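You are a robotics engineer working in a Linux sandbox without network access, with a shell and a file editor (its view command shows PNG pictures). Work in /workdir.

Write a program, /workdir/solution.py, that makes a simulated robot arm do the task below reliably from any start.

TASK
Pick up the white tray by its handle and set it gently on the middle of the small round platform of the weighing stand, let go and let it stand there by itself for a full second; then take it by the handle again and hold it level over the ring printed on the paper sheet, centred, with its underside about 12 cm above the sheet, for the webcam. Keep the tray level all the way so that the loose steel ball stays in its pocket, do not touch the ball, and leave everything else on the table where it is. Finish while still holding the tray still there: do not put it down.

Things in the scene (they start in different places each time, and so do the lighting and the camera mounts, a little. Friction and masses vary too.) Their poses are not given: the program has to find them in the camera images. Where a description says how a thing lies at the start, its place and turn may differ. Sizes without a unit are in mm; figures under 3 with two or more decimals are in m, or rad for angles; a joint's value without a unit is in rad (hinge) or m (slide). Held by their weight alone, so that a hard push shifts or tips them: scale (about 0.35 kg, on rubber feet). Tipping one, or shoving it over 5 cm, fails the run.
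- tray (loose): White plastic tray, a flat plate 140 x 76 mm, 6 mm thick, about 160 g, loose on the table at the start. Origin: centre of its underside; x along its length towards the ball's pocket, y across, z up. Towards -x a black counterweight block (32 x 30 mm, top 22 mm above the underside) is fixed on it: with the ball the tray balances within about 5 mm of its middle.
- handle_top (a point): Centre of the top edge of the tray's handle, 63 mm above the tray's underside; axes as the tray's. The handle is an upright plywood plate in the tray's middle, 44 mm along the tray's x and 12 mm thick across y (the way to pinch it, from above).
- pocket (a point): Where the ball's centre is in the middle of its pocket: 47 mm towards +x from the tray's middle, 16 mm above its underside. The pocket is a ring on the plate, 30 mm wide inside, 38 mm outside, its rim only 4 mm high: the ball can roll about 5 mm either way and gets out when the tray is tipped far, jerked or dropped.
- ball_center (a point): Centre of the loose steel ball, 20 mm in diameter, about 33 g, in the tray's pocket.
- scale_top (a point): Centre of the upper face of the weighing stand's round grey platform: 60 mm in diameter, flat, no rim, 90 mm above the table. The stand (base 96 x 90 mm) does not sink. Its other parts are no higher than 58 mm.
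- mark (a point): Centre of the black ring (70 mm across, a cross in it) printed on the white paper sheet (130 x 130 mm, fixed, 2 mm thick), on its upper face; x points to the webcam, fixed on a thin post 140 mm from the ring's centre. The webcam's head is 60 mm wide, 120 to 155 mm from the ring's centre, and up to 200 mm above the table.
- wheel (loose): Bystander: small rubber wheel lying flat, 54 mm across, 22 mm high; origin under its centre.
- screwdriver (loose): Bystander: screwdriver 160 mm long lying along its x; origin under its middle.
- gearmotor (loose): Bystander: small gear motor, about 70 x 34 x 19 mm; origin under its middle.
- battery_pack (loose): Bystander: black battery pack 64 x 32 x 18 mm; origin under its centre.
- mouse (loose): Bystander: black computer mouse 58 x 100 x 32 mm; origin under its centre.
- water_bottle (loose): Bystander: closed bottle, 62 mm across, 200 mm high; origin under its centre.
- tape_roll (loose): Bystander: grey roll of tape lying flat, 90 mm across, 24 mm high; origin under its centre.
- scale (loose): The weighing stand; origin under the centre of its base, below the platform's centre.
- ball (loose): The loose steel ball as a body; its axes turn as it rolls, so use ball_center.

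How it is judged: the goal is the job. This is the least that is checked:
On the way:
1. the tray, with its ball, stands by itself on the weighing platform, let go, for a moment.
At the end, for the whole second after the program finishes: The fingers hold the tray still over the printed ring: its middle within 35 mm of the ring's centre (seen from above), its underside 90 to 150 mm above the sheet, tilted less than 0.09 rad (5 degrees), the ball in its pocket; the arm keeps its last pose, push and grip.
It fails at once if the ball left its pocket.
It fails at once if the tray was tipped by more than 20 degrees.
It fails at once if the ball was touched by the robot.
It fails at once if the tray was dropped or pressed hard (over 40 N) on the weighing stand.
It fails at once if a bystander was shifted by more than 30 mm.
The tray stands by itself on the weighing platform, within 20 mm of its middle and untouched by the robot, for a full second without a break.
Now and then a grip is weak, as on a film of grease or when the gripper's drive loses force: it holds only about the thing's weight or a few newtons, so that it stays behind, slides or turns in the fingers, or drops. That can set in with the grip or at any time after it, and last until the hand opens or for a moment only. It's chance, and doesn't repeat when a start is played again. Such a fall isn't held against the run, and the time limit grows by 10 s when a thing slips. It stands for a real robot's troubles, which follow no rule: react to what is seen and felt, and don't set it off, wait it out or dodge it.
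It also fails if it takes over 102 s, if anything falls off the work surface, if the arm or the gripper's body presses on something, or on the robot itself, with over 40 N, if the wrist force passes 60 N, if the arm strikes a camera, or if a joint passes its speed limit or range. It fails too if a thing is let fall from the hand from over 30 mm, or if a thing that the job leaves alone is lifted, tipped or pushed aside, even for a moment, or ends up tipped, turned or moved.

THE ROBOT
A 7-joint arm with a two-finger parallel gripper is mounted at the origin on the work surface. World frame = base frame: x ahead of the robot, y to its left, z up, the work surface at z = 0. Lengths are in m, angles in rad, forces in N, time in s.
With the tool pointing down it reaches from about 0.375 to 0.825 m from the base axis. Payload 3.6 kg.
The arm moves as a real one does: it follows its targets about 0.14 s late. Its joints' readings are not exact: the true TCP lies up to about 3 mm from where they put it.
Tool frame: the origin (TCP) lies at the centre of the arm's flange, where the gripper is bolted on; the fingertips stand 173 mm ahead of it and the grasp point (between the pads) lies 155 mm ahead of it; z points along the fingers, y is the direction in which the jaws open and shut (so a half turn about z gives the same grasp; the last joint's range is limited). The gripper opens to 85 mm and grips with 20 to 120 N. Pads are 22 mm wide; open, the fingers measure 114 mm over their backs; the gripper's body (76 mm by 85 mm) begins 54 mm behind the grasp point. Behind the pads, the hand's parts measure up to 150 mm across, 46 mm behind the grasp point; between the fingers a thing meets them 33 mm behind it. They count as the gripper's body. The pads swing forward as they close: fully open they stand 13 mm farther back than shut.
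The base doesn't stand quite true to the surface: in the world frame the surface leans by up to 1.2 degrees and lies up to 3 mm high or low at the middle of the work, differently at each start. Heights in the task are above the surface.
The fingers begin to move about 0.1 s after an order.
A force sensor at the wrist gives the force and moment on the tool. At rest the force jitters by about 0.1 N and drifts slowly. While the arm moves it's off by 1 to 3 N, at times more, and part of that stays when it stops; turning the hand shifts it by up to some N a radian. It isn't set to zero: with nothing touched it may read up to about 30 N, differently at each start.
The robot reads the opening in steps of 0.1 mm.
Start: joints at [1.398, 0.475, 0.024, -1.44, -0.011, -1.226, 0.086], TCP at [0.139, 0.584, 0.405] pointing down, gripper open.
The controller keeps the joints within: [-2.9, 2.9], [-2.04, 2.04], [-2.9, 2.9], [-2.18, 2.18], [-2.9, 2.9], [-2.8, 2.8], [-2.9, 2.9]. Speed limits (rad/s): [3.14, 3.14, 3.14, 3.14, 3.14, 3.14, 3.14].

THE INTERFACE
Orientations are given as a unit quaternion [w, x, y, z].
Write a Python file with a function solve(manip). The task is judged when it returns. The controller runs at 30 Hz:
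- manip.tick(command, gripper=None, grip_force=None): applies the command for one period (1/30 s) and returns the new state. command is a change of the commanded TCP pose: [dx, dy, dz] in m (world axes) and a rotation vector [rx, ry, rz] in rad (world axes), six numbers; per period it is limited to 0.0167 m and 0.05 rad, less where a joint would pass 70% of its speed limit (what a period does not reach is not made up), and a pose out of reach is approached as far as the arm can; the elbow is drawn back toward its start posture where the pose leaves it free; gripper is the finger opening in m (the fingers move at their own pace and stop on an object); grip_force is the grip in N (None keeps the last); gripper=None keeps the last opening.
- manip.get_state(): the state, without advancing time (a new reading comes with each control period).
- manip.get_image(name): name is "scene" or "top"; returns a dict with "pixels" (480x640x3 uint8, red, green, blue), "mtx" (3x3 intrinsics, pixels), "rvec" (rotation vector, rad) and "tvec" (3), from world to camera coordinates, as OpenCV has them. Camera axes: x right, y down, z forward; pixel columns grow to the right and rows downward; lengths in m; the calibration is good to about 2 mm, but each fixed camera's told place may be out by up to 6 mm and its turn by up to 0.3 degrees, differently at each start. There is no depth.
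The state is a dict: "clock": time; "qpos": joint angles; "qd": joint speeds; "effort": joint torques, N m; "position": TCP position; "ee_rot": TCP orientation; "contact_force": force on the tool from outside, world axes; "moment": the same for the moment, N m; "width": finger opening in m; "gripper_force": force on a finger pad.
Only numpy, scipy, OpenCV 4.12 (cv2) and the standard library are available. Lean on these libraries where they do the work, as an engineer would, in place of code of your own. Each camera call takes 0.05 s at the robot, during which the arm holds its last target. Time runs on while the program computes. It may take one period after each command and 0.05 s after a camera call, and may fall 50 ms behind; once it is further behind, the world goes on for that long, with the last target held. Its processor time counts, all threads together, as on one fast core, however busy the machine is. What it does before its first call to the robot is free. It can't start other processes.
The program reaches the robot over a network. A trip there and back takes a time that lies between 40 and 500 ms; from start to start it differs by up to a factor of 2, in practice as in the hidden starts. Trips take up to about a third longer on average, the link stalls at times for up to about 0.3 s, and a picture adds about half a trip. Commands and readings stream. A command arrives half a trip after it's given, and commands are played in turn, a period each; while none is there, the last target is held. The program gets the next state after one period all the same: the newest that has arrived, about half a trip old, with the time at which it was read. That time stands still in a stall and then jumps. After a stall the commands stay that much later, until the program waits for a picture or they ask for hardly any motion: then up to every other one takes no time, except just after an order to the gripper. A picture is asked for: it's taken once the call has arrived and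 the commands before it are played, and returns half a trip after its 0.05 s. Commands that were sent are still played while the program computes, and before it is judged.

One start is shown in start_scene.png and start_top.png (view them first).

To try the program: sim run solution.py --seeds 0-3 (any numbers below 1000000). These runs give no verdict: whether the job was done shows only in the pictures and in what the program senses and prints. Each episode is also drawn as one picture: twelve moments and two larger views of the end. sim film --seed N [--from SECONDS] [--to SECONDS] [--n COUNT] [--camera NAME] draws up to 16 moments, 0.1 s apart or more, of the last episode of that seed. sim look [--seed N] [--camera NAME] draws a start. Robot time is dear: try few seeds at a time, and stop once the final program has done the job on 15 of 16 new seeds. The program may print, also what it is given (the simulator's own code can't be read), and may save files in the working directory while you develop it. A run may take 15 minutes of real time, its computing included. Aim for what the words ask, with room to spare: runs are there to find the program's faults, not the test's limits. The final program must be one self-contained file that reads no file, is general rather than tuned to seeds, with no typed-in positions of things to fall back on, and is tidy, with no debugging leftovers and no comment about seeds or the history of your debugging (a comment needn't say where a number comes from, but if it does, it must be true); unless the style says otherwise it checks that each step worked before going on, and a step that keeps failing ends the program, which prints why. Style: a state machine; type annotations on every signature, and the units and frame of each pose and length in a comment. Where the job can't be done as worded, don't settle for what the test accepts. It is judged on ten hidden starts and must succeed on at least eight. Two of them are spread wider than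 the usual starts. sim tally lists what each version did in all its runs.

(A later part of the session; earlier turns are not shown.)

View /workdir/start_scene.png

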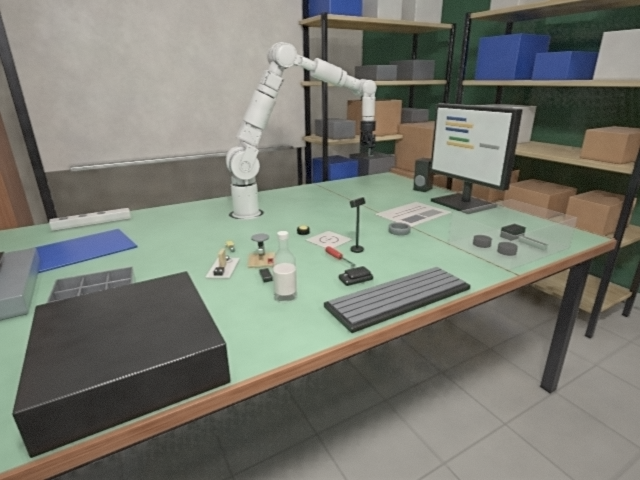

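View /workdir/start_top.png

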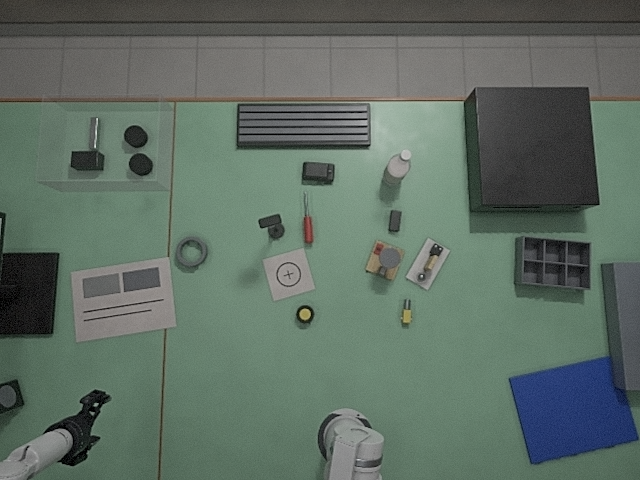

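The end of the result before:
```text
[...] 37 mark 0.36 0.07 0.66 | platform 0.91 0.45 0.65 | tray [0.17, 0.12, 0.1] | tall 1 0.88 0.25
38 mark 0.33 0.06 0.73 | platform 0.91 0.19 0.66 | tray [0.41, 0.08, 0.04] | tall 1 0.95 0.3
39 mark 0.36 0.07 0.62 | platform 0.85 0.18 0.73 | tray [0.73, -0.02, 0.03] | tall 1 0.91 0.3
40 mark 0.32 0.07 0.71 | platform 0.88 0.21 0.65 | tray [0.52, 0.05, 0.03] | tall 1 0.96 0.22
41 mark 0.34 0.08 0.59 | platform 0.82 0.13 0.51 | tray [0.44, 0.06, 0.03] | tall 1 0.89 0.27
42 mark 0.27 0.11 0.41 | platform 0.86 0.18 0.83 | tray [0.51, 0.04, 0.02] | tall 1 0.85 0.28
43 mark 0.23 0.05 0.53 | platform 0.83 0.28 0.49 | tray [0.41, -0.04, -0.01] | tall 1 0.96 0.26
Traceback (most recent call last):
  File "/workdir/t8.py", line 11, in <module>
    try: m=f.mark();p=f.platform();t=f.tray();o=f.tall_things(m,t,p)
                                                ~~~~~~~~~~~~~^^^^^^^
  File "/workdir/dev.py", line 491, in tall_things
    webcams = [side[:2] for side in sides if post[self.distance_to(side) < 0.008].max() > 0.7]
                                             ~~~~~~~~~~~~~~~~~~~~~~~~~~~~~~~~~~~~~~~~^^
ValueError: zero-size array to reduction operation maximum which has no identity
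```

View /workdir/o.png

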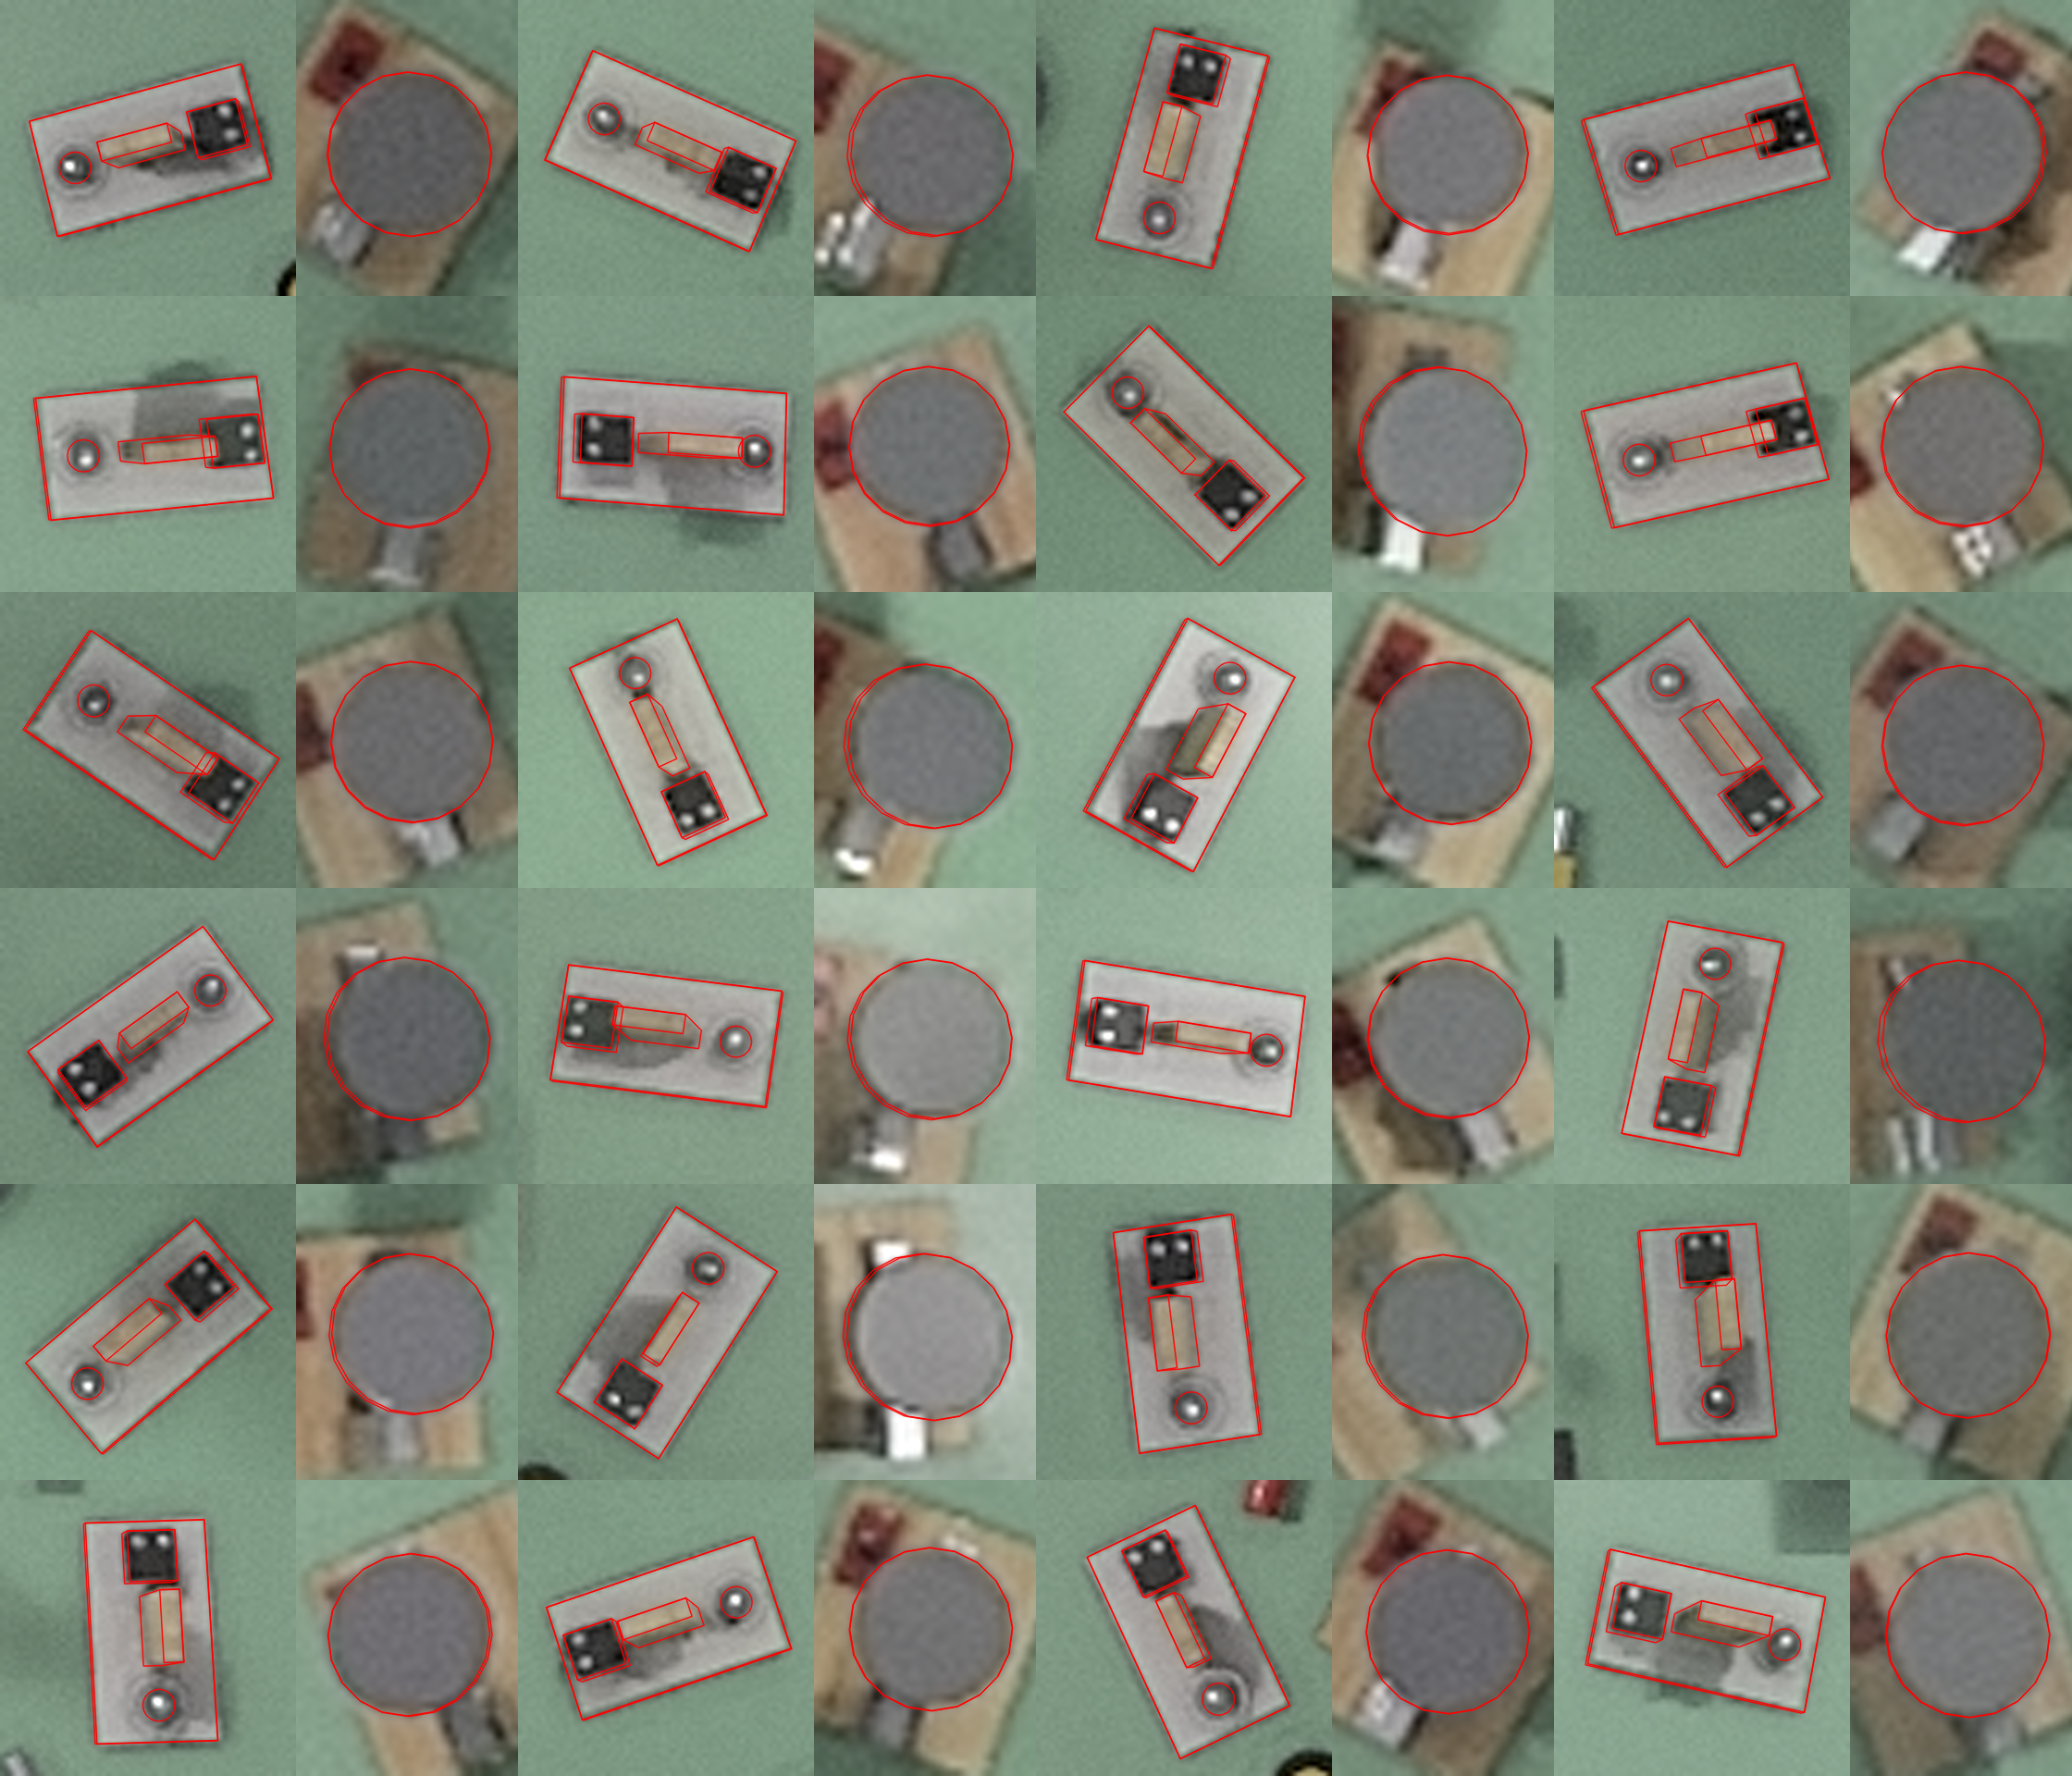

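```bash
cd /workdir; sed -i 's/< 0.008\].max() > 0.7/< 0.008].max(initial=0) > 0.7/' dev.py; sed -i 's/list(range(1,9))+list(range(11,87))/range(44,87)/' t8.py; OMP_NUM_THREADS=1 python3 t8.py; cat > t9.py <<'E'
from t1 import *
import sys
out=[]
for i in map(int,sys.argv[1:]):
    v=mk(d,cv2.imread('pics/look_%d.png'%i)[...,::-1]);f=Finder(v)
    a=v.rgb[110:370,150:590];b=np.dstack([f.wood,f.white,f.dark])[110:370,150:590]*255
    out.append(cv2.resize(np.uint8(np.hstack([a,b])),None,fx=2,fy=2,interpolation=cv2.INTER_CUBIC))
cv2.imwrite('o2.png',np.vstack(out)[...,::-1])
E
python3 t9.py 17 37 27 13
```

View /workdir/o2.png

```text
44 mark 0.32 0.09 0.57 | platform 0.93 0.35 0.67 | tray [0.23, 0.04, 0.05] | tall 1 0.85 0.24
45 mark 0.36 0.08 0.67 | platform 0.89 0.35 0.55 | tray [0.53, 0.03, 0.03] | tall 1 0.94 0.19
45 1 FAIL the tray is not to be seen lying flat ['mark 0.31 0.09 0.55', 'platform 0.68 0.24 0.52', 'tray [0.1, 0.04, 0.04]']
46 mark 0.29 0.07 0.53 | platform 0.89 0.12 0.62 | tray [0.56, 0.01, 0.05] | tall 1 0.94 0.29
47 mark 0.34 0.08 0.72 | platform 0.91 0.28 0.62 | tray [0.63, 0.05, 0.0] | tall 1 0.98 0.21
48 mark 0.33 0.09 0.71 | platform 0.89 0.15 0.55 | tray [0.44, 0.03, 0.03] | tall 1 0.91 0.27
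49 mark 0.32 0.06 0.68 | platform 0.83 0.1 0.54 | tray [0.51, 0.02, 0.0] | tall 1 0.86 0.3
50 mark 0.36 0.16 0.74 | platform 0.9 0.12 0.64 | tray [0.61, -0.04, 0.03] | tall 1 0.89 0.21
51 mark 0.27 0.06 0.5 | platform 0.91 0.19 0.61 | tray [0.58, 0.01, 0.04] | tall 1 0.89 0.26
52 mark 0.33 0.11 0.68 | platform 0.86 0.12 0.44 | tray [0.46, -0.02, 0.0] | tall 1 0.95 0.18
53 mark 0.33 0.07 0.65 | platform 0.88 0.15 0.58 | tray [0.55, 0.05, 0.05] | tall 1 0.82 0.22
54 mark 0.34 0.11 0.62 | platform 0.89 0.29 0.7 | tray [0.65, 0.06, 0.02] | tall 1 0.9 0.27
55 mark 0.33 0.06 0.73 | platform 0.85 0.1 0.69 | tray [0.52, 0.04, -0.03] | tall 2 0.98 0.24
56 mark 0.29 0.07 0.65 | platform 0.9 0.16 0.56 | tray [0.27, 0.01, 0.01] | tall 1 0.94 0.3
57 mark 0.39 0.1 0.75 | platform 0.89 0.56 0.64 | tray [0.48, 0.06, 0.04] | tall 1 0.97 0.18
58 mark 0.32 0.06 0.66 | platform 0.91 0.25 0.63 | tray [0.57, 0.05, 0.04] | tall 1 0.93 0.28
59 mark 0.34 0.08 0.67 | platform 0.85 0.3 0.51 | tray [0.8, 0.05, 0.04] | tall 1 0.97 0.21
60 mark 0.35 0.12 0.7 | platform 0.86 0.45 0.53 | tray [0.58, 0.02, 0.03] | tall 1 0.96 0.15
61 mark 0.3 0.11 0.71 | platform 0.9 0.28 0.54 | tray [0.72, 0.14, -0.09] | tall 1 0.84 0.22
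62 mark 0.3 0.13 0.62 | platform 0.88 0.16 0.47 | tray [0.43, 0.06, 0.01] | tall 1 0.94 0.17
63 mark 0.29 0.06 0.64 | platform 0.87 0.13 0.7 | tray [0.9, 0.06, 0.06] | tall 1 0.94 0.29
64 mark 0.33 0.16 0.62 | platform 0.89 0.15 0.74 | tray [0.49, 0.04, 0.02] | tall 1 0.75 0.28
65 mark 0.31 0.08 0.7 | platform 0.86 0.57 0.52 | tray [0.63, 0.03, 0.07] | tall 0 0.93 0.25
66 mark 0.37 0.14 0.74 | platform 0.88 0.11 0.69 | tray [0.73, 0.01, 0.04] | tall 1 0.88 0.21
67 mark 0.34 0.13 0.57 | platform 0.91 0.17 0.73 | tray [0.44, 0.02, 0.01] | tall 1 0.89 0.29
68 mark 0.33 0.1 0.58 | platform 0.86 0.13 0.58 | tray [0.42, 0.04, 0.01] | tall 1 0.99 0.15
69 mark 0.28 0.11 0.57 | platform 0.9 0.2 0.59 | tray [0.21, 0.05, 0.05] | tall 1 0.95 0.14
69 1 FAIL the tray is not to be seen lying flat ['mark 0.27 0.1 0.53', 'platform 0.83 0.27 0.47', 'tray [0.12, 0.04, 0.05]']
70 mark 0.27 0.05 0.52 | platform 0.84 0.21 0.64 | tray [0.48, -0.06, -0.09] | tall 1 0.83 0.3
71 mark 0.3 0.05 0.56 | platform 0.87 0.15 0.76 | tray [0.58, 0.06, 0.05] | tall 1 0.96 0.28
72 mark 0.3 0.05 0.58 | platform 0.85 0.25 0.63 | tray [0.46, 0.07, 0.05] | tall 1 0.98 0.26
73 mark 0.28 0.12 0.54 | platform 0.87 0.13 0.72 | tray [0.5, 0.04, 0.04] | tall 1 0.83 0.21
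74 mark 0.36 0.08 0.72 | platform 0.71 0.19 0.4 | tray [0.44, 0.03, 0.02] | tall 1 0.88 0.28
   DIFF 2 [-0.1  0.  -0.6  1.6 -0.   0.   0. ] ['mark 0.31 0.07 0.7', 'platform 0.48 0.18 0.36', 'tray [0.18, 0.03, 0.02]', 'tall 1 0.88 0.24']
75 mark 0.34 0.14 0.69 | platform 0.89 0.33 0.56 | tray [0.76, 0.05, 0.04] | tall 1 0.88 0.21
76 mark 0.31 0.11 0.62 | platform 0.89 0.16 0.7 | tray [0.5, 0.11, -0.02] | tall 1 0.86 0.22
77 mark 0.3 0.15 0.63 | platform 0.86 0.32 0.75 | tray [0.36, 0.05, 0.05] | tall 1 0.98 0.2
78 mark 0.26 0.09 0.66 | platform 0.84 0.21 0.72 | tray [0.7, 0.01, 0.02] | tall 0 0.9 0.19
79 mark 0.33 0.12 0.63 | platform 0.91 0.16 0.72 | tray [0.7, 0.03, 0.03] | tall 1 0.77 0.29
80 mark 0.34 0.06 0.74 | platform 0.89 0.11 0.53 | tray [0.73, 0.05, 0.03] | tall 1 0.92 0.23
81 mark 0.29 0.09 0.59 | platform 0.87 0.18 0.58 | tray [0.31, 0.0, 0.02] | tall 1 0.94 0.22
82 mark 0.3 0.13 0.57 | platform 0.87 0.12 0.76 | tray [0.51, 0.04, 0.05] | tall 1 0.94 0.32
83 mark 0.38 0.07 0.72 | platform 0.8 0.16 0.3 | tray [0.53, 0.19, 0.01] | tall 1 0.87 0.29
84 mark 0.31 0.14 0.62 | platform 0.88 0.26 0.58 | tray [0.74, 0.03, 0.02] | tall 1 0.98 0.14
85 mark 0.28 0.08 0.58 | platform 0.87 0.2 0.62 | tray [0.51, 0.05, 0.03] | tall 1 0.99 0.13
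86 mark 0.35 0.08 0.63 | platform 0.87 0.17 0.68 | tray [0.6, 0.06, 0.04] | tall 1 0.84 0.29
```

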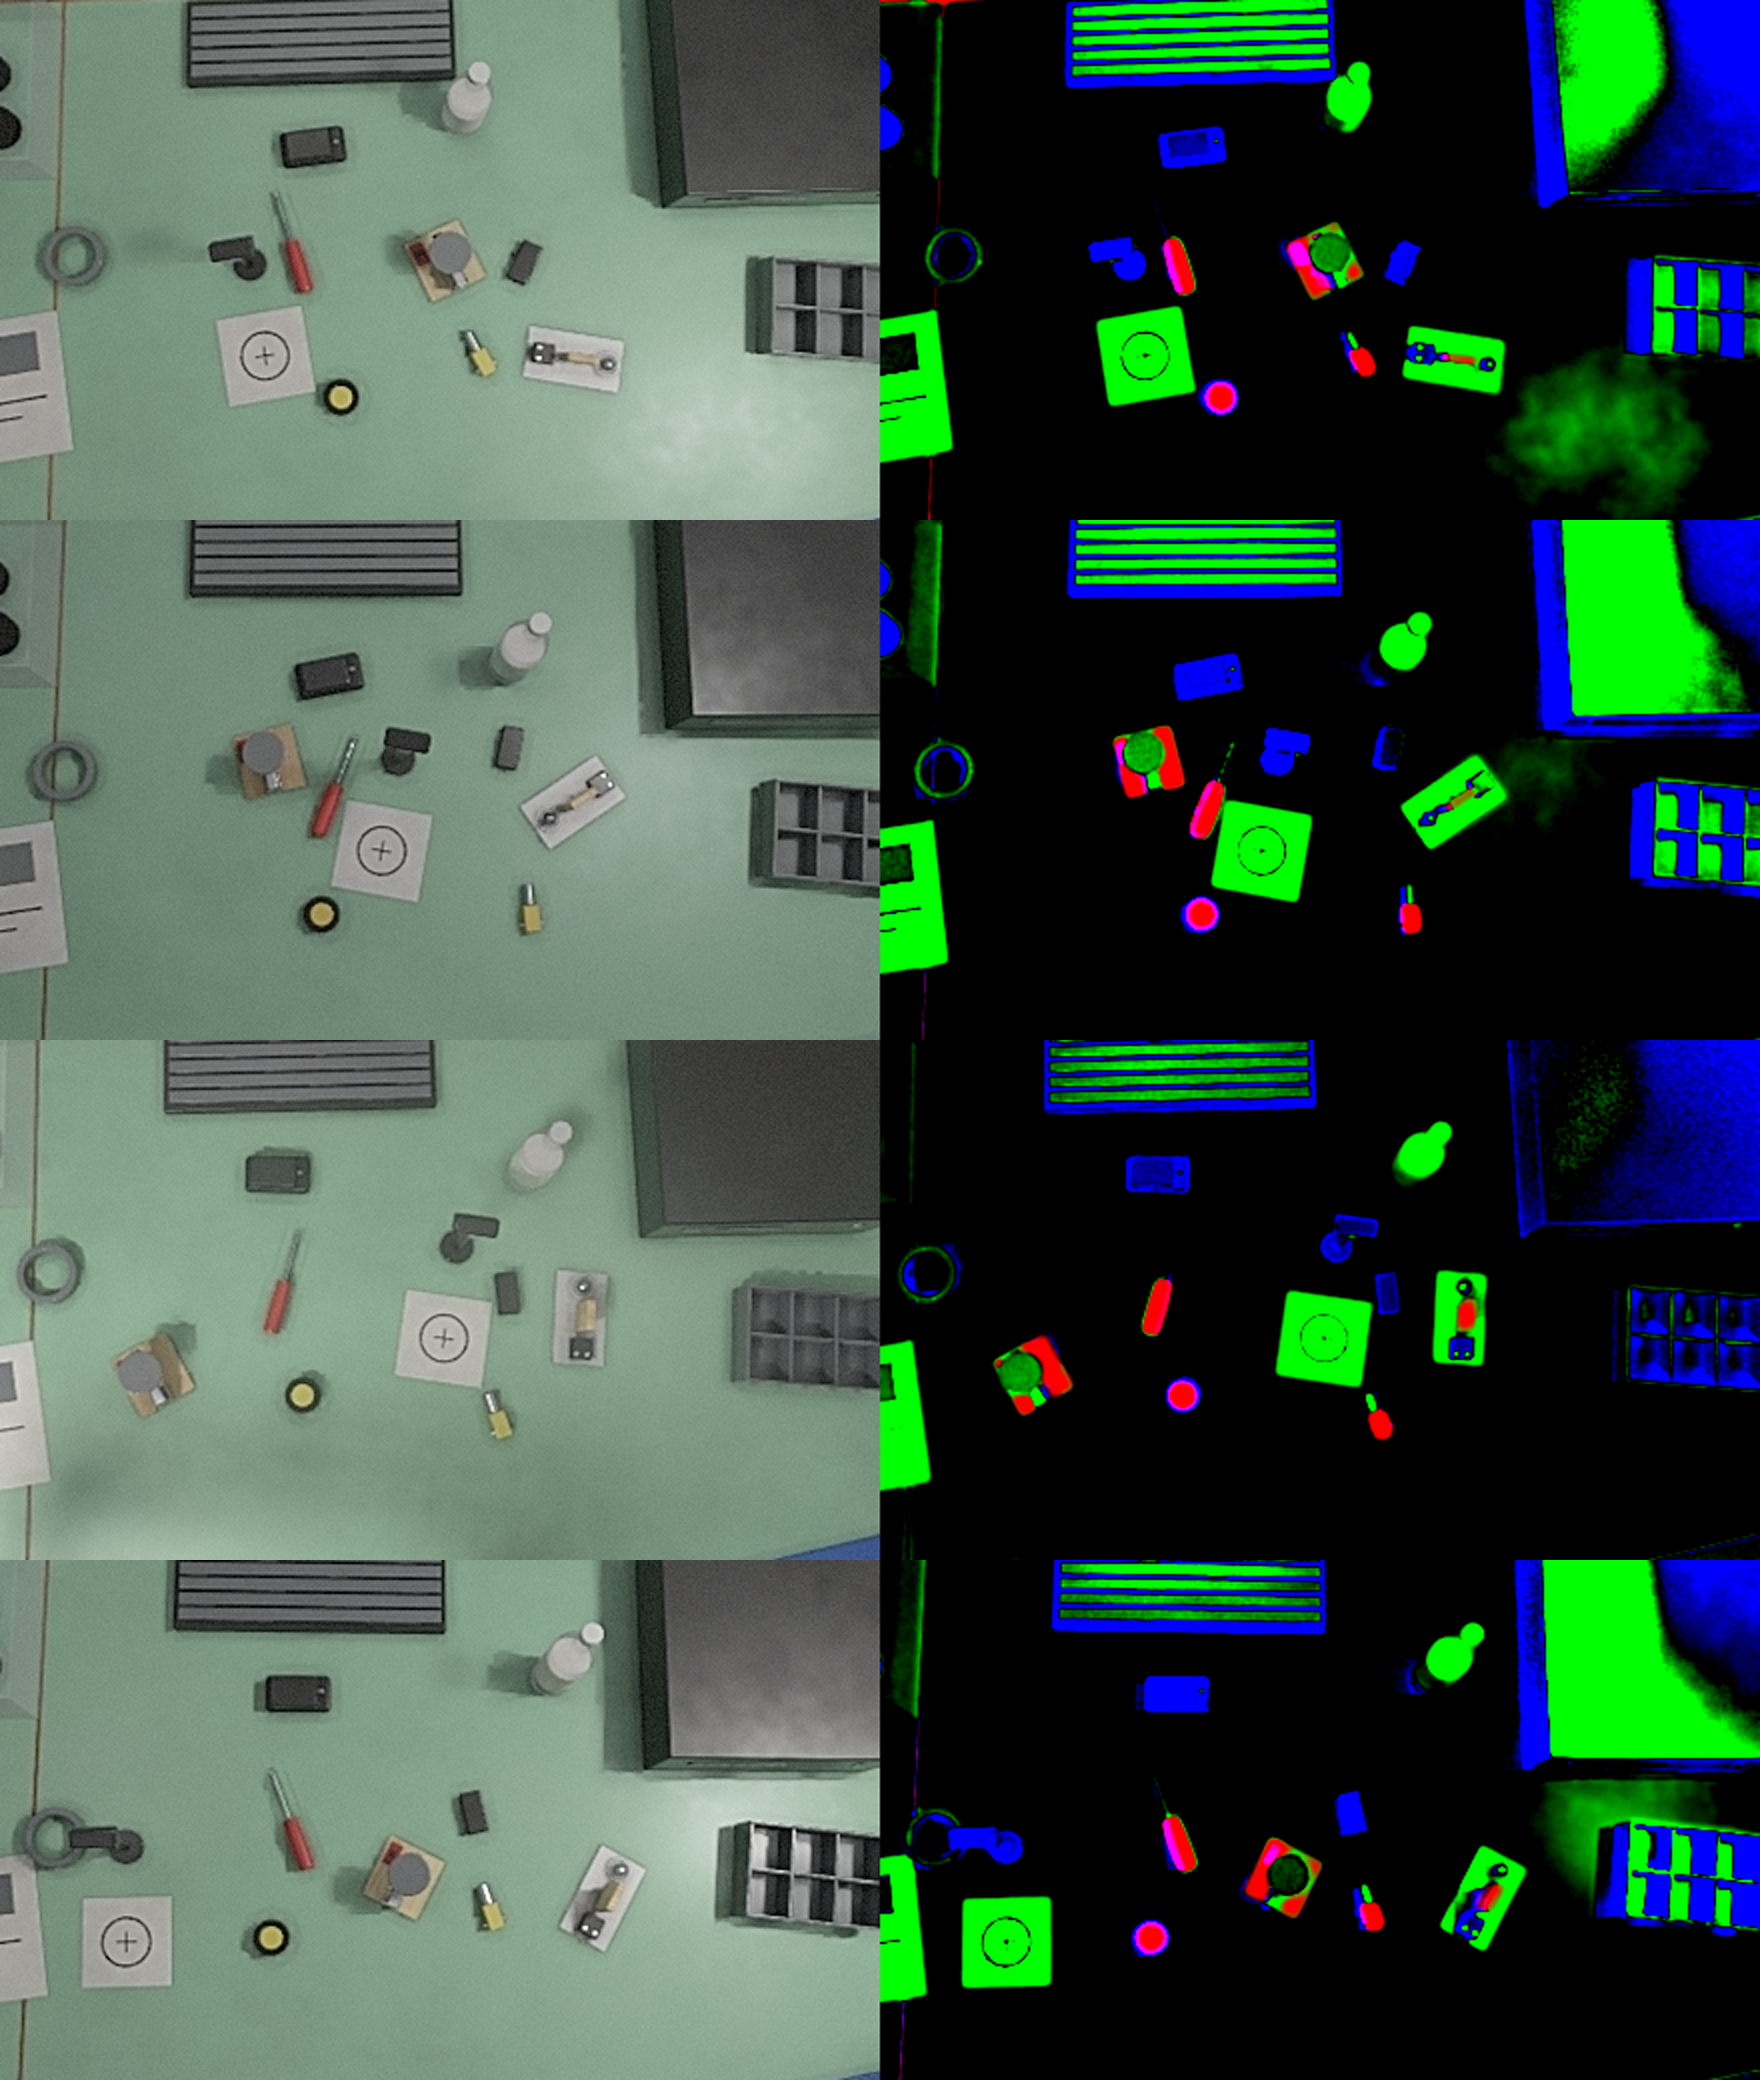

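```bash
cd /workdir; python3 - <<'E'
s=open('dev.py').read()
def rep(a,b):
    global s
    assert a in s,a
    s=s.replace(a,b)
def cut(a,b,new):
    global s
    i=s.index(a);j=s.index(b,i);s=s[:i]+new+s[j:]
rep("    parts = [[block, block[1::2]], [handle","    screws = [pose.apply(circle(screw, 0.003)) for screw in SCREWS]\n    parts = [[block, block[1::2], *screws], [handle")
rep("BALL = np.array(","SCREWS = np.array([[-0.054, -0.0076, 0.023], [-0.054, 0.0076, 0.023]])  # m, on the block\nBALL = np.array(")
cut("        warmth = (rgb","    def flatten",'''        warmth = ((rgb[..., 0] - rgb[..., 2]) / (rgb.mean(axis=2) + 10)
                  - (table[0] - table[2]) / (table.mean() + 10))
        # Memberships (0..1) of each pixel in the colour classes.
        self.wood = np.clip((warmth - 0.14) / 0.12, 0, 1)
        self.grey = neutral * (1 - self.wood) * np.clip((brightness - 0.45) / 0.2, 0, 1)
        self.white = self.grey * np.clip((brightness - 0.7) / 0.2, 0, 1)
        self.cluttered = np.maximum(neutral, np.clip((0.9 - brightness) / 0.2, 0, 1))
        self.brightness = brightness  # as a share of the table's nearby

''')
cut("        white, dark = self.flatten","        best, headings",'''        white = self.flatten(self.white, z + 0.006)
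        brightness = self.flatten(self.brightness, z + 0.012)
        wood = self.flatten(self.wood, z + 0.050)
        yaws = np.arange(0.0, 2 * np.pi, np.pi / 18)
        scores = []
        for yaw in yaws:
            x, y = self.kernel_axes(0.095, yaw)
            inside = np.minimum(PLATE[1][0] - np.abs(x), PLATE[1][1] - np.abs(y))  # m
            plate, border, block, handle = (np.float32(mask / mask.sum()) for mask in (
                (inside > 0.002) & (np.abs(y) > 0.018), (inside < -0.003) & (inside > -0.012),
                (np.abs(x + BALL[0]) < 0.014) & (np.abs(y) < 0.013),
                (np.abs(x) < 0.020) & (np.abs(y) < 0.005)))
            scores.append(np.maximum(cv2.filter2D(white, -1, plate - 0.6 * border), 0) ** 2
                          * np.clip(0.3 + 2 * cv2.filter2D(brightness, -1, plate - block), 0, 1)
                          * (0.3 + cv2.filter2D(wood, -1, handle)))
''')
rep("[(*self.grid[cell], headings[cell])], (0.002, 0.002, 0.03))","[(*self.grid[cell], headings[cell] + turn) for turn in (0.0, np.pi)],\n                (0.002, 0.002, 0.03))")
rep("quality < 0.12","quality < 0.07")
rep(".max(initial=0) > 0.7]",".max(initial=0) > 0.65]")
rep("print('tall', len(webcams),","print('tall', len(webcams), round(float(post[self.distance_to(sides[np.argmax(sides[:,0])]) < 0.008].max()),2),")
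open('dev.py','w').write(s)
E
sed -i 's/in range(44,87)/in eval(sys.argv[1])/' t8.py; export OMP_NUM_THREADS=1
python3 t8.py "list(range(1,9))+list(range(11,27))" > a.txt 2>&1 & python3 t8.py "range(27,47)" >b.txt 2>&1 & python3 t8.py "range(47,67)" > c.txt 2>&1 & python3 t8.py "range(67,87)" > d.txt 2>&1; wait; cat a.txt b.txt c.txt d.txt | sed 's/mark[^|]*|//'
```

```text
1  platform 0.89 0.2 0.59 | tray [0.38, 0.01, 0.0] | tall 1 0.99 0.95 0.2
2  platform 0.92 0.2 0.66 | tray [0.72, 0.02, 0.03] | tall 2 0.95 0.9 0.22
3  platform 0.91 0.47 0.53 | tray [0.65, 0.02, 0.01] | tall 1 1.0 0.97 0.21
4  platform 0.86 0.17 0.46 | tray [0.82, 0.01, 0.02] | tall 1 1.0 1.0 0.17
5  platform 0.88 0.15 0.52 | tray [0.34, 0.02, 0.01] | tall 1 1.0 0.97 0.21
6  platform 0.88 0.21 0.66 | tray [0.61, 0.03, 0.02] | tall 2 1.0 0.92 0.28
7  platform 0.92 0.24 0.38 | tray [0.68, 0.02, 0.04] | tall 1 1.0 0.94 0.21
8  platform 0.87 0.15 0.52 | tray [0.76, 0.02, 0.01] | tall 1 1.0 0.97 0.16
11  platform 0.84 0.15 0.52 | tray [0.61, 0.03, 0.03] | tall 1 0.91 0.97 0.18
12  platform 0.93 0.18 0.79 | tray [0.72, 0.03, 0.02] | tall 1 1.0 0.92 0.28
13  platform 0.86 0.24 0.81 | tray [0.44, 0.04, 0.06] | tall 2 1.0 0.83 0.24
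14  platform 0.88 0.15 0.57 | tray [0.62, 0.02, 0.02] | tall 1 0.94 0.95 0.17
15  platform 0.85 0.13 0.65 | tray [0.47, 0.03, 0.02] | tall 1 1.0 0.54 0.25
16  platform 0.77 0.21 0.73 | tray [0.56, 0.09, 0.02] | tall 1 1.0 0.84 0.2
17  platform 0.86 0.47 0.63 | tray [0.67, 0.03, 0.11] | tall 1 1.0 0.8 0.24
18  platform 0.86 0.2 0.42 | tray [0.46, 0.02, 0.02] | tall 1 0.96 0.95 0.17
19  platform 0.9 0.24 0.53 | tray [0.62, 0.02, 0.02] | tall 1 0.93 0.99 0.21
20  platform 0.64 0.21 0.29 | tray [0.48, 0.06, 0.02] | tall 1 1.0 0.94 0.27
21  platform 0.87 0.18 0.67 | tray [0.53, 0.02, -0.0] | tall 1 0.98 0.99 0.27
22  platform 0.87 0.15 0.61 | tray [0.45, 0.02, 0.01] | tall 2 1.0 0.94 0.23
23  platform 0.89 0.17 0.78 | tray [0.58, 0.02, 0.01] | tall 1 1.0 0.97 0.31
24  platform 0.88 0.23 0.68 | tray [0.57, 0.01, 0.01] | tall 1 0.85 0.53 0.21
25  platform 0.89 0.15 0.6 | tray [0.43, 0.01, 0.02] | tall 1 1.0 0.94 0.19
26  platform 0.82 0.16 0.65 | tray [0.36, 0.02, 0.04] | tall 1 0.88 0.58 0.2
Traceback (most recent call last):
  File "/workdir/t8.py", line 18, in <module>
    cv2.imwrite('o.png',np.vstack([np.hstack(out[i:i+5]) for i in range(0,len(out)-4,5)])[...,::-1])
                        ~~~~~~~~~^^^^^^^^^^^^^^^^^^^^^^^^^^^^^^^^^^^^^^^^^^^^^^^^^^^^^^^^
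ValueError: need at least one array to concatenate
27  platform 0.89 0.27 0.52 | tray [0.52, 0.03, 0.02] | tall 1 0.98 0.88 0.18
28  platform 0.9 0.14 0.79 | tray [0.5, 0.02, 0.0] | tall 1 1.0 0.93 0.29
29  platform 0.77 0.16 0.45 | tray [0.65, 0.01, 0.08] | tall 2 1.0 0.89 0.21
30  platform 0.91 0.49 0.65 | tray [0.64, 0.07, -0.01] | tall 1 0.98 0.93 0.23
31  platform 0.92 0.21 0.62 | tray [0.95, 0.01, 0.02] | tall 1 1.0 0.95 0.22
32  platform 0.87 0.14 0.72 | tray [0.73, 0.02, 0.02] | tall 1 1.0 0.9 0.28
33  platform 0.91 0.22 0.58 | tray [0.76, 0.02, 0.02] | tall 1 1.0 0.99 0.18
34  platform 0.9 0.14 0.56 | tray [0.66, 0.02, 0.03] | tall 1 1.0 1.0 0.22
35  platform 0.88 0.45 0.69 | tray [0.63, 0.03, -0.0] | tall 1 1.0 0.97 0.32
36  platform 0.91 0.18 0.67 | tray [0.65, 0.02, 0.01] | tall 1 1.0 1.0 0.21
37  platform 0.91 0.45 0.65 | tray [0.49, 0.06, 0.03] | tall 1 1.0 0.9 0.22
38  platform 0.91 0.22 0.66 | tray [0.4, 0.02, 0.02] | tall 2 0.96 0.96 0.28
39  platform 0.87 0.21 0.73 | tray [0.68, 0.02, 0.02] | tall 1 0.99 0.93 0.29
40  platform 0.9 0.19 0.65 | tray [0.6, 0.02, 0.02] | tall 1 1.0 0.96 0.19
41  platform 0.83 0.16 0.51 | tray [0.42, 0.02, 0.03] | tall 1 1.0 0.89 0.25
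42  platform 0.87 0.17 0.83 | tray [0.5, 0.02, 0.02] | tall 1 1.0 0.87 0.26
43  platform 0.87 0.32 0.49 | tray [0.7, 0.01, 0.0] | tall 1 1.0 0.96 0.3
44  platform 0.92 0.35 0.67 | tray [0.29, 0.01, 0.07] | tall 1 1.0 0.85 0.22
45  platform 0.9 0.35 0.55 | tray [0.44, 0.03, 0.02] | tall 1 1.0 0.94 0.17
46  platform 0.9 0.14 0.62 | tray [0.59, 0.02, 0.0] | tall 1 1.0 0.94 0.29
47  platform 0.91 0.29 0.62 | tray [0.57, 0.02, 0.01] | tall 1 0.97 0.98 0.2
48  platform 0.89 0.15 0.55 | tray [0.42, 0.02, 0.02] | tall 1 1.0 0.91 0.22
49  platform 0.85 0.13 0.54 | tray [0.57, 0.02, 0.03] | tall 1 0.91 0.88 0.27
50  platform 0.91 0.15 0.64 | tray [0.64, 0.02, 0.03] | tall 1 0.96 0.91 0.2
51  platform 0.92 0.18 0.6 | tray [0.56, 0.02, 0.04] | tall 1 1.0 0.89 0.23
52  platform 0.88 0.14 0.44 | tray [0.54, 0.02, 0.02] | tall 1 1.0 0.95 0.15
53  platform 0.88 0.17 0.58 | tray [0.6, 0.02, 0.02] | tall 1 0.89 0.84 0.21
54  platform 0.9 0.32 0.69 | tray [0.64, 0.02, 0.02] | tall 1 1.0 0.92 0.22
55  platform 0.87 0.12 0.69 | tray [0.53, 0.02, 0.01] | tall 2 0.82 0.98 0.25
56  platform 0.91 0.21 0.56 | tray [0.24, 0.03, 0.01] | tall 1 1.0 0.94 0.25
57  platform 0.9 0.54 0.64 | tray [0.51, 0.02, 0.01] | tall 1 0.97 0.98 0.19
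58  platform 0.91 0.28 0.63 | tray [0.48, 0.02, 0.03] | tall 1 1.0 0.93 0.26
59  platform 0.85 0.3 0.51 | tray [0.64, 0.01, -0.01] | tall 1 1.0 0.97 0.2
60  platform 0.88 0.52 0.53 | tray [0.65, 0.03, 0.02] | tall 1 1.0 0.96 0.14
61  platform 0.9 0.28 0.54 | tray [0.65, 0.05, 0.08] | tall 1 1.0 0.84 0.2
62  platform 0.9 0.14 0.46 | tray [0.48, 0.02, 0.02] | tall 1 1.0 0.94 0.17
63  platform 0.87 0.15 0.7 | tray [0.84, 0.03, 0.03] | tall 1 0.98 0.94 0.26
64  platform 0.9 0.2 0.74 | tray [0.51, 0.03, 0.02] | tall 1 0.97 0.75 0.27
65  platform 0.88 0.58 0.52 | tray [0.7, 0.02, 0.01] | tall 1 0.98 0.94 0.2
66  platform 0.89 0.13 0.69 | tray [0.63, 0.02, 0.02] | tall 1 0.87 0.89 0.2
67  platform 0.91 0.21 0.73 | tray [0.42, 0.02, 0.02] | tall 1 0.98 0.92 0.26
68  platform 0.87 0.14 0.58 | tray [0.46, 0.02, 0.02] | tall 1 1.0 0.99 0.14
69  platform 0.9 0.2 0.59 | tray [0.43, 0.02, 0.02] | tall 2 0.98 0.95 0.13
70  platform 0.86 0.2 0.64 | tray [0.62, 0.01, 0.05] | tall 1 1.0 0.84 0.24
71  platform 0.87 0.17 0.76 | tray [0.66, 0.01, 0.02] | tall 1 1.0 0.96 0.25
72  platform 0.88 0.26 0.63 | tray [0.55, 0.02, 0.02] | tall 1 1.0 0.98 0.2
73  platform 0.88 0.14 0.72 | tray [0.49, 0.03, 0.02] | tall 1 0.99 0.83 0.2
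74  platform 0.74 0.19 0.4 | tray [0.45, 0.12, 0.02] | tall 1 1.0 0.89 0.23
75  platform 0.9 0.36 0.56 | tray [0.71, 0.03, 0.11] | tall 2 1.0 0.88 0.2
76  platform 0.89 0.18 0.7 | tray [0.49, 0.11, 0.02] | tall 1 1.0 0.86 0.21
77  platform 0.87 0.33 0.75 | tray [0.41, 0.01, 0.02] | tall 1 1.0 0.98 0.18
78  platform 0.87 0.25 0.72 | tray [0.61, 0.03, 0.01] | tall 1 0.87 0.9 0.18
79  platform 0.91 0.18 0.72 | tray [0.68, 0.02, 0.02] | tall 1 0.94 0.78 0.25
80  platform 0.9 0.14 0.53 | tray [0.74, 0.01, 0.01] | tall 1 0.89 0.92 0.19
81  platform 0.88 0.18 0.58 | tray [0.38, 0.02, 0.02] | tall 1 1.0 0.95 0.24
82  platform 0.88 0.13 0.76 | tray [0.63, 0.0, 0.01] | tall 1 1.0 0.95 0.28
83  platform 0.83 0.17 0.3 | tray [0.54, 0.03, 0.07] | tall 1 1.0 0.88 0.25
84  platform 0.89 0.28 0.58 | tray [0.66, 0.01, 0.01] | tall 2 1.0 0.98 0.14
85  platform 0.89 0.21 0.62 | tray [0.54, 0.02, 0.01] | tall 1 1.0 0.99 0.15
86  platform 0.88 0.21 0.68 | tray [0.54, 0.02, 0.01] | tall 1 0.97 0.87 0.25
```

```bash
cd /workdir; python3 - <<'E'
s=open('dev.py').read()
def rep(a,b):
    global s
    assert a in s,a
    s=s.replace(a,b)
rep('''    def platform(self) -> Array:
        """The centre (m, world) of the platform's upper face: a grey disc over a wooden base."""''','''    def platform(self, tray: Pose) -> Array:
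        """The platform's centre (m, world): a grey disc over wood, away from the tray (world)."""''')
rep("0.25) / 0.25\n","0.25) / 0.25\n        scores *= self.distance_to(tray.position) > 0.07\n")
rep("self.mark, self.platform, self.tray = finder.mark(), finder.platform(), finder.tray()","self.mark, self.tray = finder.mark(), finder.tray()\n        self.platform = finder.platform(self.tray)")
open('dev.py','w').write(s)
h=open('harness.py').read()
h=h.replace("        _pk.dump","        g=[(round(x[0]['clock'],1),round(x[0]['gripper_force'])) for a,x,b in zip(r.log,r.log[6:],r.log[16:]) if all(.009<y[0]['width']<.0125 for y in (a,x)) and b[2] is None and x[2] is None and x[0]['gripper_force']<35]; print('dips',g[:8],len(g))\n        _pk.dump")
open('harness.py','w').write(h)
E
cat dev.py harness.py > run.py; sim run run.py --seeds 4-9 | grep -v -e '^    \(mark\|platform\|tray\|ball\)' -e miss
```

```text
seed 4: ran (88.69 s, 4.2 s of it while the program computed)
  peaks (forces smoothed over 0.04 s; joint_speed as a share of its limit): {'wrist_N': 6.02, 'joint_speed': 0.41}
  printed:
      0.0 s  SURVEY
    tall 1 1.0 0.98 0.21
      1.6 s  CALIBRATE
      tip [-0.4  3. ] 0.83
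      tip [-1.  -8.5] 0.9
      tip [-1.1  3.2] 0.79
      tip [-2.7 -7.7] 0.94
     14.2 s  MEASURE
      rise -0.6 -0.2 0.65
      rise 2.6 0.0 0.46
      rise -0.3 1.5 0.6
       [ 0.00055834 -0.00593651 -0.00420046] [ 0.53522707  0.34615217 -0.00077251] 2.915943626793096 [0.61636581 0.00083221 0.09019507] [ 0.49555367 -0.31765001  0.00425246] [[ 0.63190428 -0.3206703 ]
     [ 0.82       -0.156     ]] 1.2707552670601912
     14.2 s  APPROACH
     18.8 s  GRASP
      grip 0.011475 49.291167855262756
     26.8 s  LIFT
      see [ 0.9  2.5 -1. ] 0.63 [ 1.1  2.5 -1. ] 0.64 0.0
     28.9 s  CARRY_TO_STAND
      see [-1.5 -0.4  0.2] 0.59 [-1.5 -0.4  0.2] 0.59 0.0
     36.2 s  SET_DOWN
      touch 2.168063365546492
      rest [ 0.1 -0.  -0.1]
     51.1 s  LET_GO
      see [-1.   0.1  1.6] 0.45 [-1.   0.2  1.8] 0.45 0.1
     56.2 s  GRASP
      grip 0.011475 48.99592638015747
     62.1 s  LIFT
      see [5.8 0.6 0. ] 0.68 [5.8 0.7 0. ] 0.68 0.1
      see [ 6.   0.7 -0. ] 0.68 [ 6.   0.6 -0. ] 0.68 0.1
             the tray has moved in the fingers
     64.8 s  SET_DOWN
      touch 8.086159285462369
      rest [ 0.3 -0.3  0.6]
     69.4 s  LET_GO
      see [-0.5 -0.1  1.5] 0.57 [-0.5 -0.1  1.6] 0.57 0.13
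     74.0 s  GRASP
      grip 0.011475 48.97829353809357
     79.1 s  LIFT
      see [-0.8 -0.  -0. ] 0.68 [-0.9 -0.   0. ] 0.68 0.0
     81.3 s  CARRY_TO_RING
     85.6 s  HOLD
      see [-0.1 -0.3 -0.7] 0.66 [-0.1 -0.3 -0.7] 0.66 0.43
      see [-0.3 -0.3 -0.4] 0.68 [-0.3 -0.4 -0.5] 0.68 0.43
     86.9 s  Done: the tray is held over the ring.
    data/r11_15431.pkl
    dips [(63.4, 28), (63.4, 18), (63.5, 16)] 3
seed 5: ran (62.86 s, 3.12 s of it while the program computed)
  peaks (forces smoothed over 0.04 s; joint_speed as a share of its limit): {'wrist_N': 4.8, 'joint_speed': 0.25}
  printed:
      0.0 s  SURVEY
    tall 1 1.0 1.0 0.18
      1.1 s  CALIBRATE
      tip [-0.7 -0.1] 0.89
      tip [-2.9 -2.3] 0.96
      tip [-2.1  0.3] 0.79
      tip [-2.3 -2.9] 0.92
     11.5 s  MEASURE
      rise -12.4 -1.6 0.75
      rise -0.2 -1.8 0.55
      rise 1.8 1.3 0.52
       [-0.00442702  0.00409778  0.01778505] [ 0.53821605 -0.35944641 -0.01112801] 1.8103913167438248 [0.51197724 0.41315466 0.09245266] [ 0.55963165  0.00590937 -0.00260571] [[ 0.69575086 -0.02212671]
     [ 0.736      -0.114     ]] 0.9733109156315489
     11.5 s  APPROACH
     17.3 s  GRASP
      grip 0.011475 48.940027356147766
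     24.2 s  LIFT
      see [ 0.7  0.1 -1.4] 0.66 [ 0.8  0.1 -1.5] 0.66 0.43
     26.1 s  CARRY_TO_STAND
      see [-0.7  0.5  2.6] 0.67 [0.3 2.4 2.5] 0.68 0.0
     34.9 s  SET_DOWN
      touch 2.9592965852191386
      rest [-0.   0.   0.9]
     43.0 s  LET_GO
      see [-0.   1.9  0.6] 0.72 [-0.   1.9  0.6] 0.72 0.0
     47.8 s  GRASP
      grip 0.011475 49.22700226306915
     52.3 s  LIFT
      see [0.4 2.1 1. ] 0.72 [0.3 2.2 0.9] 0.72 0.0
     54.5 s  CARRY_TO_RING
     60.1 s  HOLD
      see [1.3 1.6 2.8] 0.71 [1.4 1.7 2.8] 0.71 0.47
      see [1.3 1.6 2.8] 0.71 [1.4 1.8 2.7] 0.71 0.47
     61.1 s  Done: the tray is held over the ring.
    data/r10_15433.pkl
    dips [] 0
seed 6: ran (58.33 s, 3.51 s of it while the program computed)
  peaks (forces smoothed over 0.04 s; joint_speed as a share of its limit): {'wrist_N': 8.69, 'joint_speed': 0.22}
  printed:
      0.0 s  SURVEY
    tall 1 1.0 0.98 0.23
      1.4 s  CALIBRATE
      tip [0.1 0.8] 0.86
      tip [-0.5 -2.2] 0.92
      tip [-0.9  0.8] 0.78
      tip [-1.3 -2.4] 0.94
     13.4 s  MEASURE
      rise -0.7 2.9 0.77
      rise 12.0 3.2 0.29
      rise -2.3 0.8 0.76
       [-0.00140706 -0.00062219 -0.00276191] [ 0.40723329 -0.27085812 -0.00072232] 1.6750944358401363 [0.61975744 0.19524828 0.0878595 ] [ 0.6404478  -0.09303516  0.00064164] [[ 0.77360641 -0.0531691 ]
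     [ 0.799      -0.162     ]] 1.052407910646262
     13.4 s  APPROACH
     16.8 s  GRASP
      grip 0.011475 48.61887574195862
     22.8 s  LIFT
      see [0.5 1.2 3.2] 0.62 [0.6 1.2 3.1] 0.62 0.0
     24.7 s  CARRY_TO_STAND
      see [0.9 0.8 3.3] 0.83 [0.9 0.8 3.3] 0.83 0.0
     32.7 s  SET_DOWN
      touch 6.697860716114404
      rest [ 0.1 -0.   0. ]
     39.1 s  LET_GO
      see [0.7 1.3 4. ] 0.76 [1.  0.9 3.9] 0.76 0.0
     43.9 s  GRASP
      grip 0.011475 49.277023673057556
     48.3 s  LIFT
      see [-2.8  0.7  4. ] 0.79 [-2.9  0.5  4.1] 0.79 0.0
     50.5 s  CARRY_TO_RING
     55.3 s  HOLD
      see [-3.   0.7  4.9] 0.56 [-3.   0.7  4.9] 0.56 0.1
      see [-3.6  0.6  4.6] 0.56 [-3.7  0.4  4.5] 0.56 0.1
     56.5 s  Done: the tray is held over the ring.
    data/r9_15432.pkl
    dips [] 0
seed 7: ran (55.18 s, 3.39 s of it while the program computed)
  peaks (forces smoothed over 0.04 s; joint_speed as a share of its limit): {'wrist_N': 4.58, 'joint_speed': 0.23}
  printed:
      0.0 s  SURVEY
    tall 2 1.0 0.9 0.26
      1.3 s  CALIBRATE
      tip [-0.2  0.5] 0.81
      tip [ 2.2 -4.1] 0.94
      tip [-0.3  0.4] 0.82
      tip [ 2.9 -4.7] 0.96
     12.2 s  MEASURE
      rise -7.4 0.9 0.75
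      rise 4.3 2.5 0.8
      rise -1.0 2.4 0.49
       [-0.00133404  0.00153471  0.01621799] [ 0.43681491 -0.3205465  -0.00717817] -1.6200540949677669 [0.59617549 0.04088045 0.08889214] [0.43312364 0.38759824 0.0062839 ] [[ 0.45708409  0.52690083]
     [ 0.5705918   0.36467876]
     [ 0.775      -0.195     ]] 0.9694124349711721
     12.2 s  APPROACH
     15.6 s  GRASP
      grip 0.011475 49.12340998649597
     20.9 s  LIFT
      see [-0.7  1.1  0.1] 0.76 [-0.7  1.1  0.1] 0.76 0.0
     22.9 s  CARRY_TO_STAND
      see [-0.9  1.7 -0.6] 0.72 [-0.9  1.8 -0.5] 0.72 0.0
     30.2 s  SET_DOWN
      touch 6.754906948903181
      rest [-0.1 -0.1  1.4]
     36.1 s  LET_GO
      see [ 0.5  2.4 -1.3] 0.67 [ 0.4  2.4 -1.3] 0.67 0.17
     41.0 s  GRASP
      grip 0.011475 49.13735568523407
     45.3 s  LIFT
      see [-0.3  1.1 -1.3] 0.74 [-0.5  1.5 -1.6] 0.74 0.0
     47.4 s  CARRY_TO_RING
     52.2 s  HOLD
      see [ 0.   1.2 -0.1] 0.72 [ 1.3  2.2 -0.8] 0.73 0.17
      see [-0.   1.2 -0.1] 0.71 [ 1.3  2.2 -0.7] 0.72 0.17
     53.5 s  Done: the tray is held over the ring.
    data/r8_15435.pkl
    dips [] 0
seed 8: ran (58.83 s, 3.41 s of it while the program computed)
  peaks (forces smoothed over 0.04 s; joint_speed as a share of its limit): {'wrist_N': 8.25, 'joint_speed': 0.43}
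  printed:
      0.0 s  SURVEY
    tall 1 1.0 0.91 0.22
      1.4 s  CALIBRATE
      tip [ 2.8 -1.9] 0.8
      tip [4.7 5.9] 0.88
      tip [ 1.9 -1.9] 0.86
      tip [3.7 5.3] 0.95
     14.2 s  MEASURE
      rise -3.2 -1.1 0.8
      rise -2.2 -1.0 0.72
      rise -0.5 -1.1 0.62
       [-0.00191057 -0.00296029 -0.00376292] [ 0.4627683   0.32214227 -0.00312492] 0.8258499931814447 [ 0.34464595 -0.26472922  0.08943005] [ 5.92385657e-01 -6.96710818e-02 -3.68396584e-05] [[ 0.73187376 -0.09955974]
     [ 0.805      -0.174     ]] 1.2881396681131676
     14.2 s  APPROACH
     18.0 s  GRASP
      grip 0.011475 49.10847187042236
     23.4 s  LIFT
      see [-2.8  1.4  0.2] 0.72 [-2.9  1.3  0.2] 0.72 0.0
     25.3 s  CARRY_TO_STAND
      see [-2.8  1.1 -0.5] 0.76 [-2.8  1.1 -0.5] 0.76 0.0
     33.1 s  SET_DOWN
      touch 9.842202393367579
      rest [ 0.  -0.2 -0.1]
     39.5 s  LET_GO
      see [-2.6  0.7  0.2] 0.78 [-2.6  0.6  0.1] 0.78 0.0
     44.5 s  GRASP
      grip 0.011475 48.97269129753113
     48.8 s  LIFT
      see [-2.8  1.9  0.7] 0.75 [-2.8  1.9  0.7] 0.75 0.0
     50.8 s  CARRY_TO_RING
     55.9 s  HOLD
      see [-2.1  1.3  2.2] 0.76 [-2.2  1.2  2.1] 0.76 0.5
      see [-2.1  1.3  1.8] 0.76 [-2.2  1.2  1.7] 0.76 0.53
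     57.1 s  Done: the tray is held over the ring.
    data/r12_17557.pkl
    dips [] 0
seed 9: ran (62.43 s, 3.38 s of it while the program computed)
  peaks (forces smoothed over 0.04 s; joint_speed as a share of its limit): {'wrist_N': 8.41, 'joint_speed': 0.24}
  printed:
      0.0 s  SURVEY
    tall 1 1.0 0.97 0.23
      1.3 s  CALIBRATE
      tip [-4.  -7.5] 0.87
      tip [-0.7 -5.1] 0.94
      tip [-4.3 -7.3] 0.72
      tip [-1.4 -5.1] 0.92
     11.2 s  MEASURE
      rise -2.9 5.6 0.73
      rise -2.7 3.9 0.84
      rise -3.5 6.4 0.64
       [-2.96187703e-03 -2.55258651e-03  3.19123580e-05] [ 0.50322747 -0.36466716 -0.00295085] 1.761627699033429 [ 0.58152352 -0.0949211   0.08685849] [ 0.44788037  0.15765596 -0.00079328] [[ 0.58833741  0.11431996]
     [ 0.82       -0.123     ]] 1.1272804340857423
     11.2 s  APPROACH
     17.1 s  GRASP
      grip 0.011475 48.820252418518066
     24.7 s  LIFT
      see [-0.5 -1.3  3.9] 0.64 [-1.  -1.7  4.1] 0.65 0.43
     26.6 s  CARRY_TO_STAND
      see [-3.9  0.5 -0.5] 0.76 [-3.9  0.5 -0.5] 0.76 0.0
     34.0 s  SET_DOWN
      touch 5.3220511626011495
      rest [ 0.4 -0.  -2.2]
     43.4 s  LET_GO
      see [-3.4  0.4  1.4] 0.58 [-3.4  0.4  1.4] 0.58 0.03
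     48.4 s  GRASP
      grip 0.011475 49.53391134738922
     52.8 s  LIFT
      see [-2.7 -0.6  1.1] 0.74 [-2.8  0.7  0.5] 0.74 0.23
     54.8 s  CARRY_TO_RING
     59.3 s  HOLD
      see [-2.8  0.6  2. ] 0.73 [-2.6  0.   1.7] 0.73 0.53
      see [-2.6  0.4  1.6] 0.74 [-2.5 -0.1  1.4] 0.75 0.53
     60.6 s  Done: the tray is held over the ring.
    data/r13_17862.pkl
    dips [] 0
seed 4 drawn, picture: /workdir/pics/film_14_4.png
seed 5 drawn, picture: /workdir/pics/film_14_5.png
seed 6 drawn, picture: /workdir/pics/film_14_6.png
seed 7 drawn, picture: /workdir/pics/film_14_7.png
seed 8 drawn, picture: /workdir/pics/film_14_8.png
seed 9 drawn, picture: /workdir/pics/film_14_9.png
6 run
```

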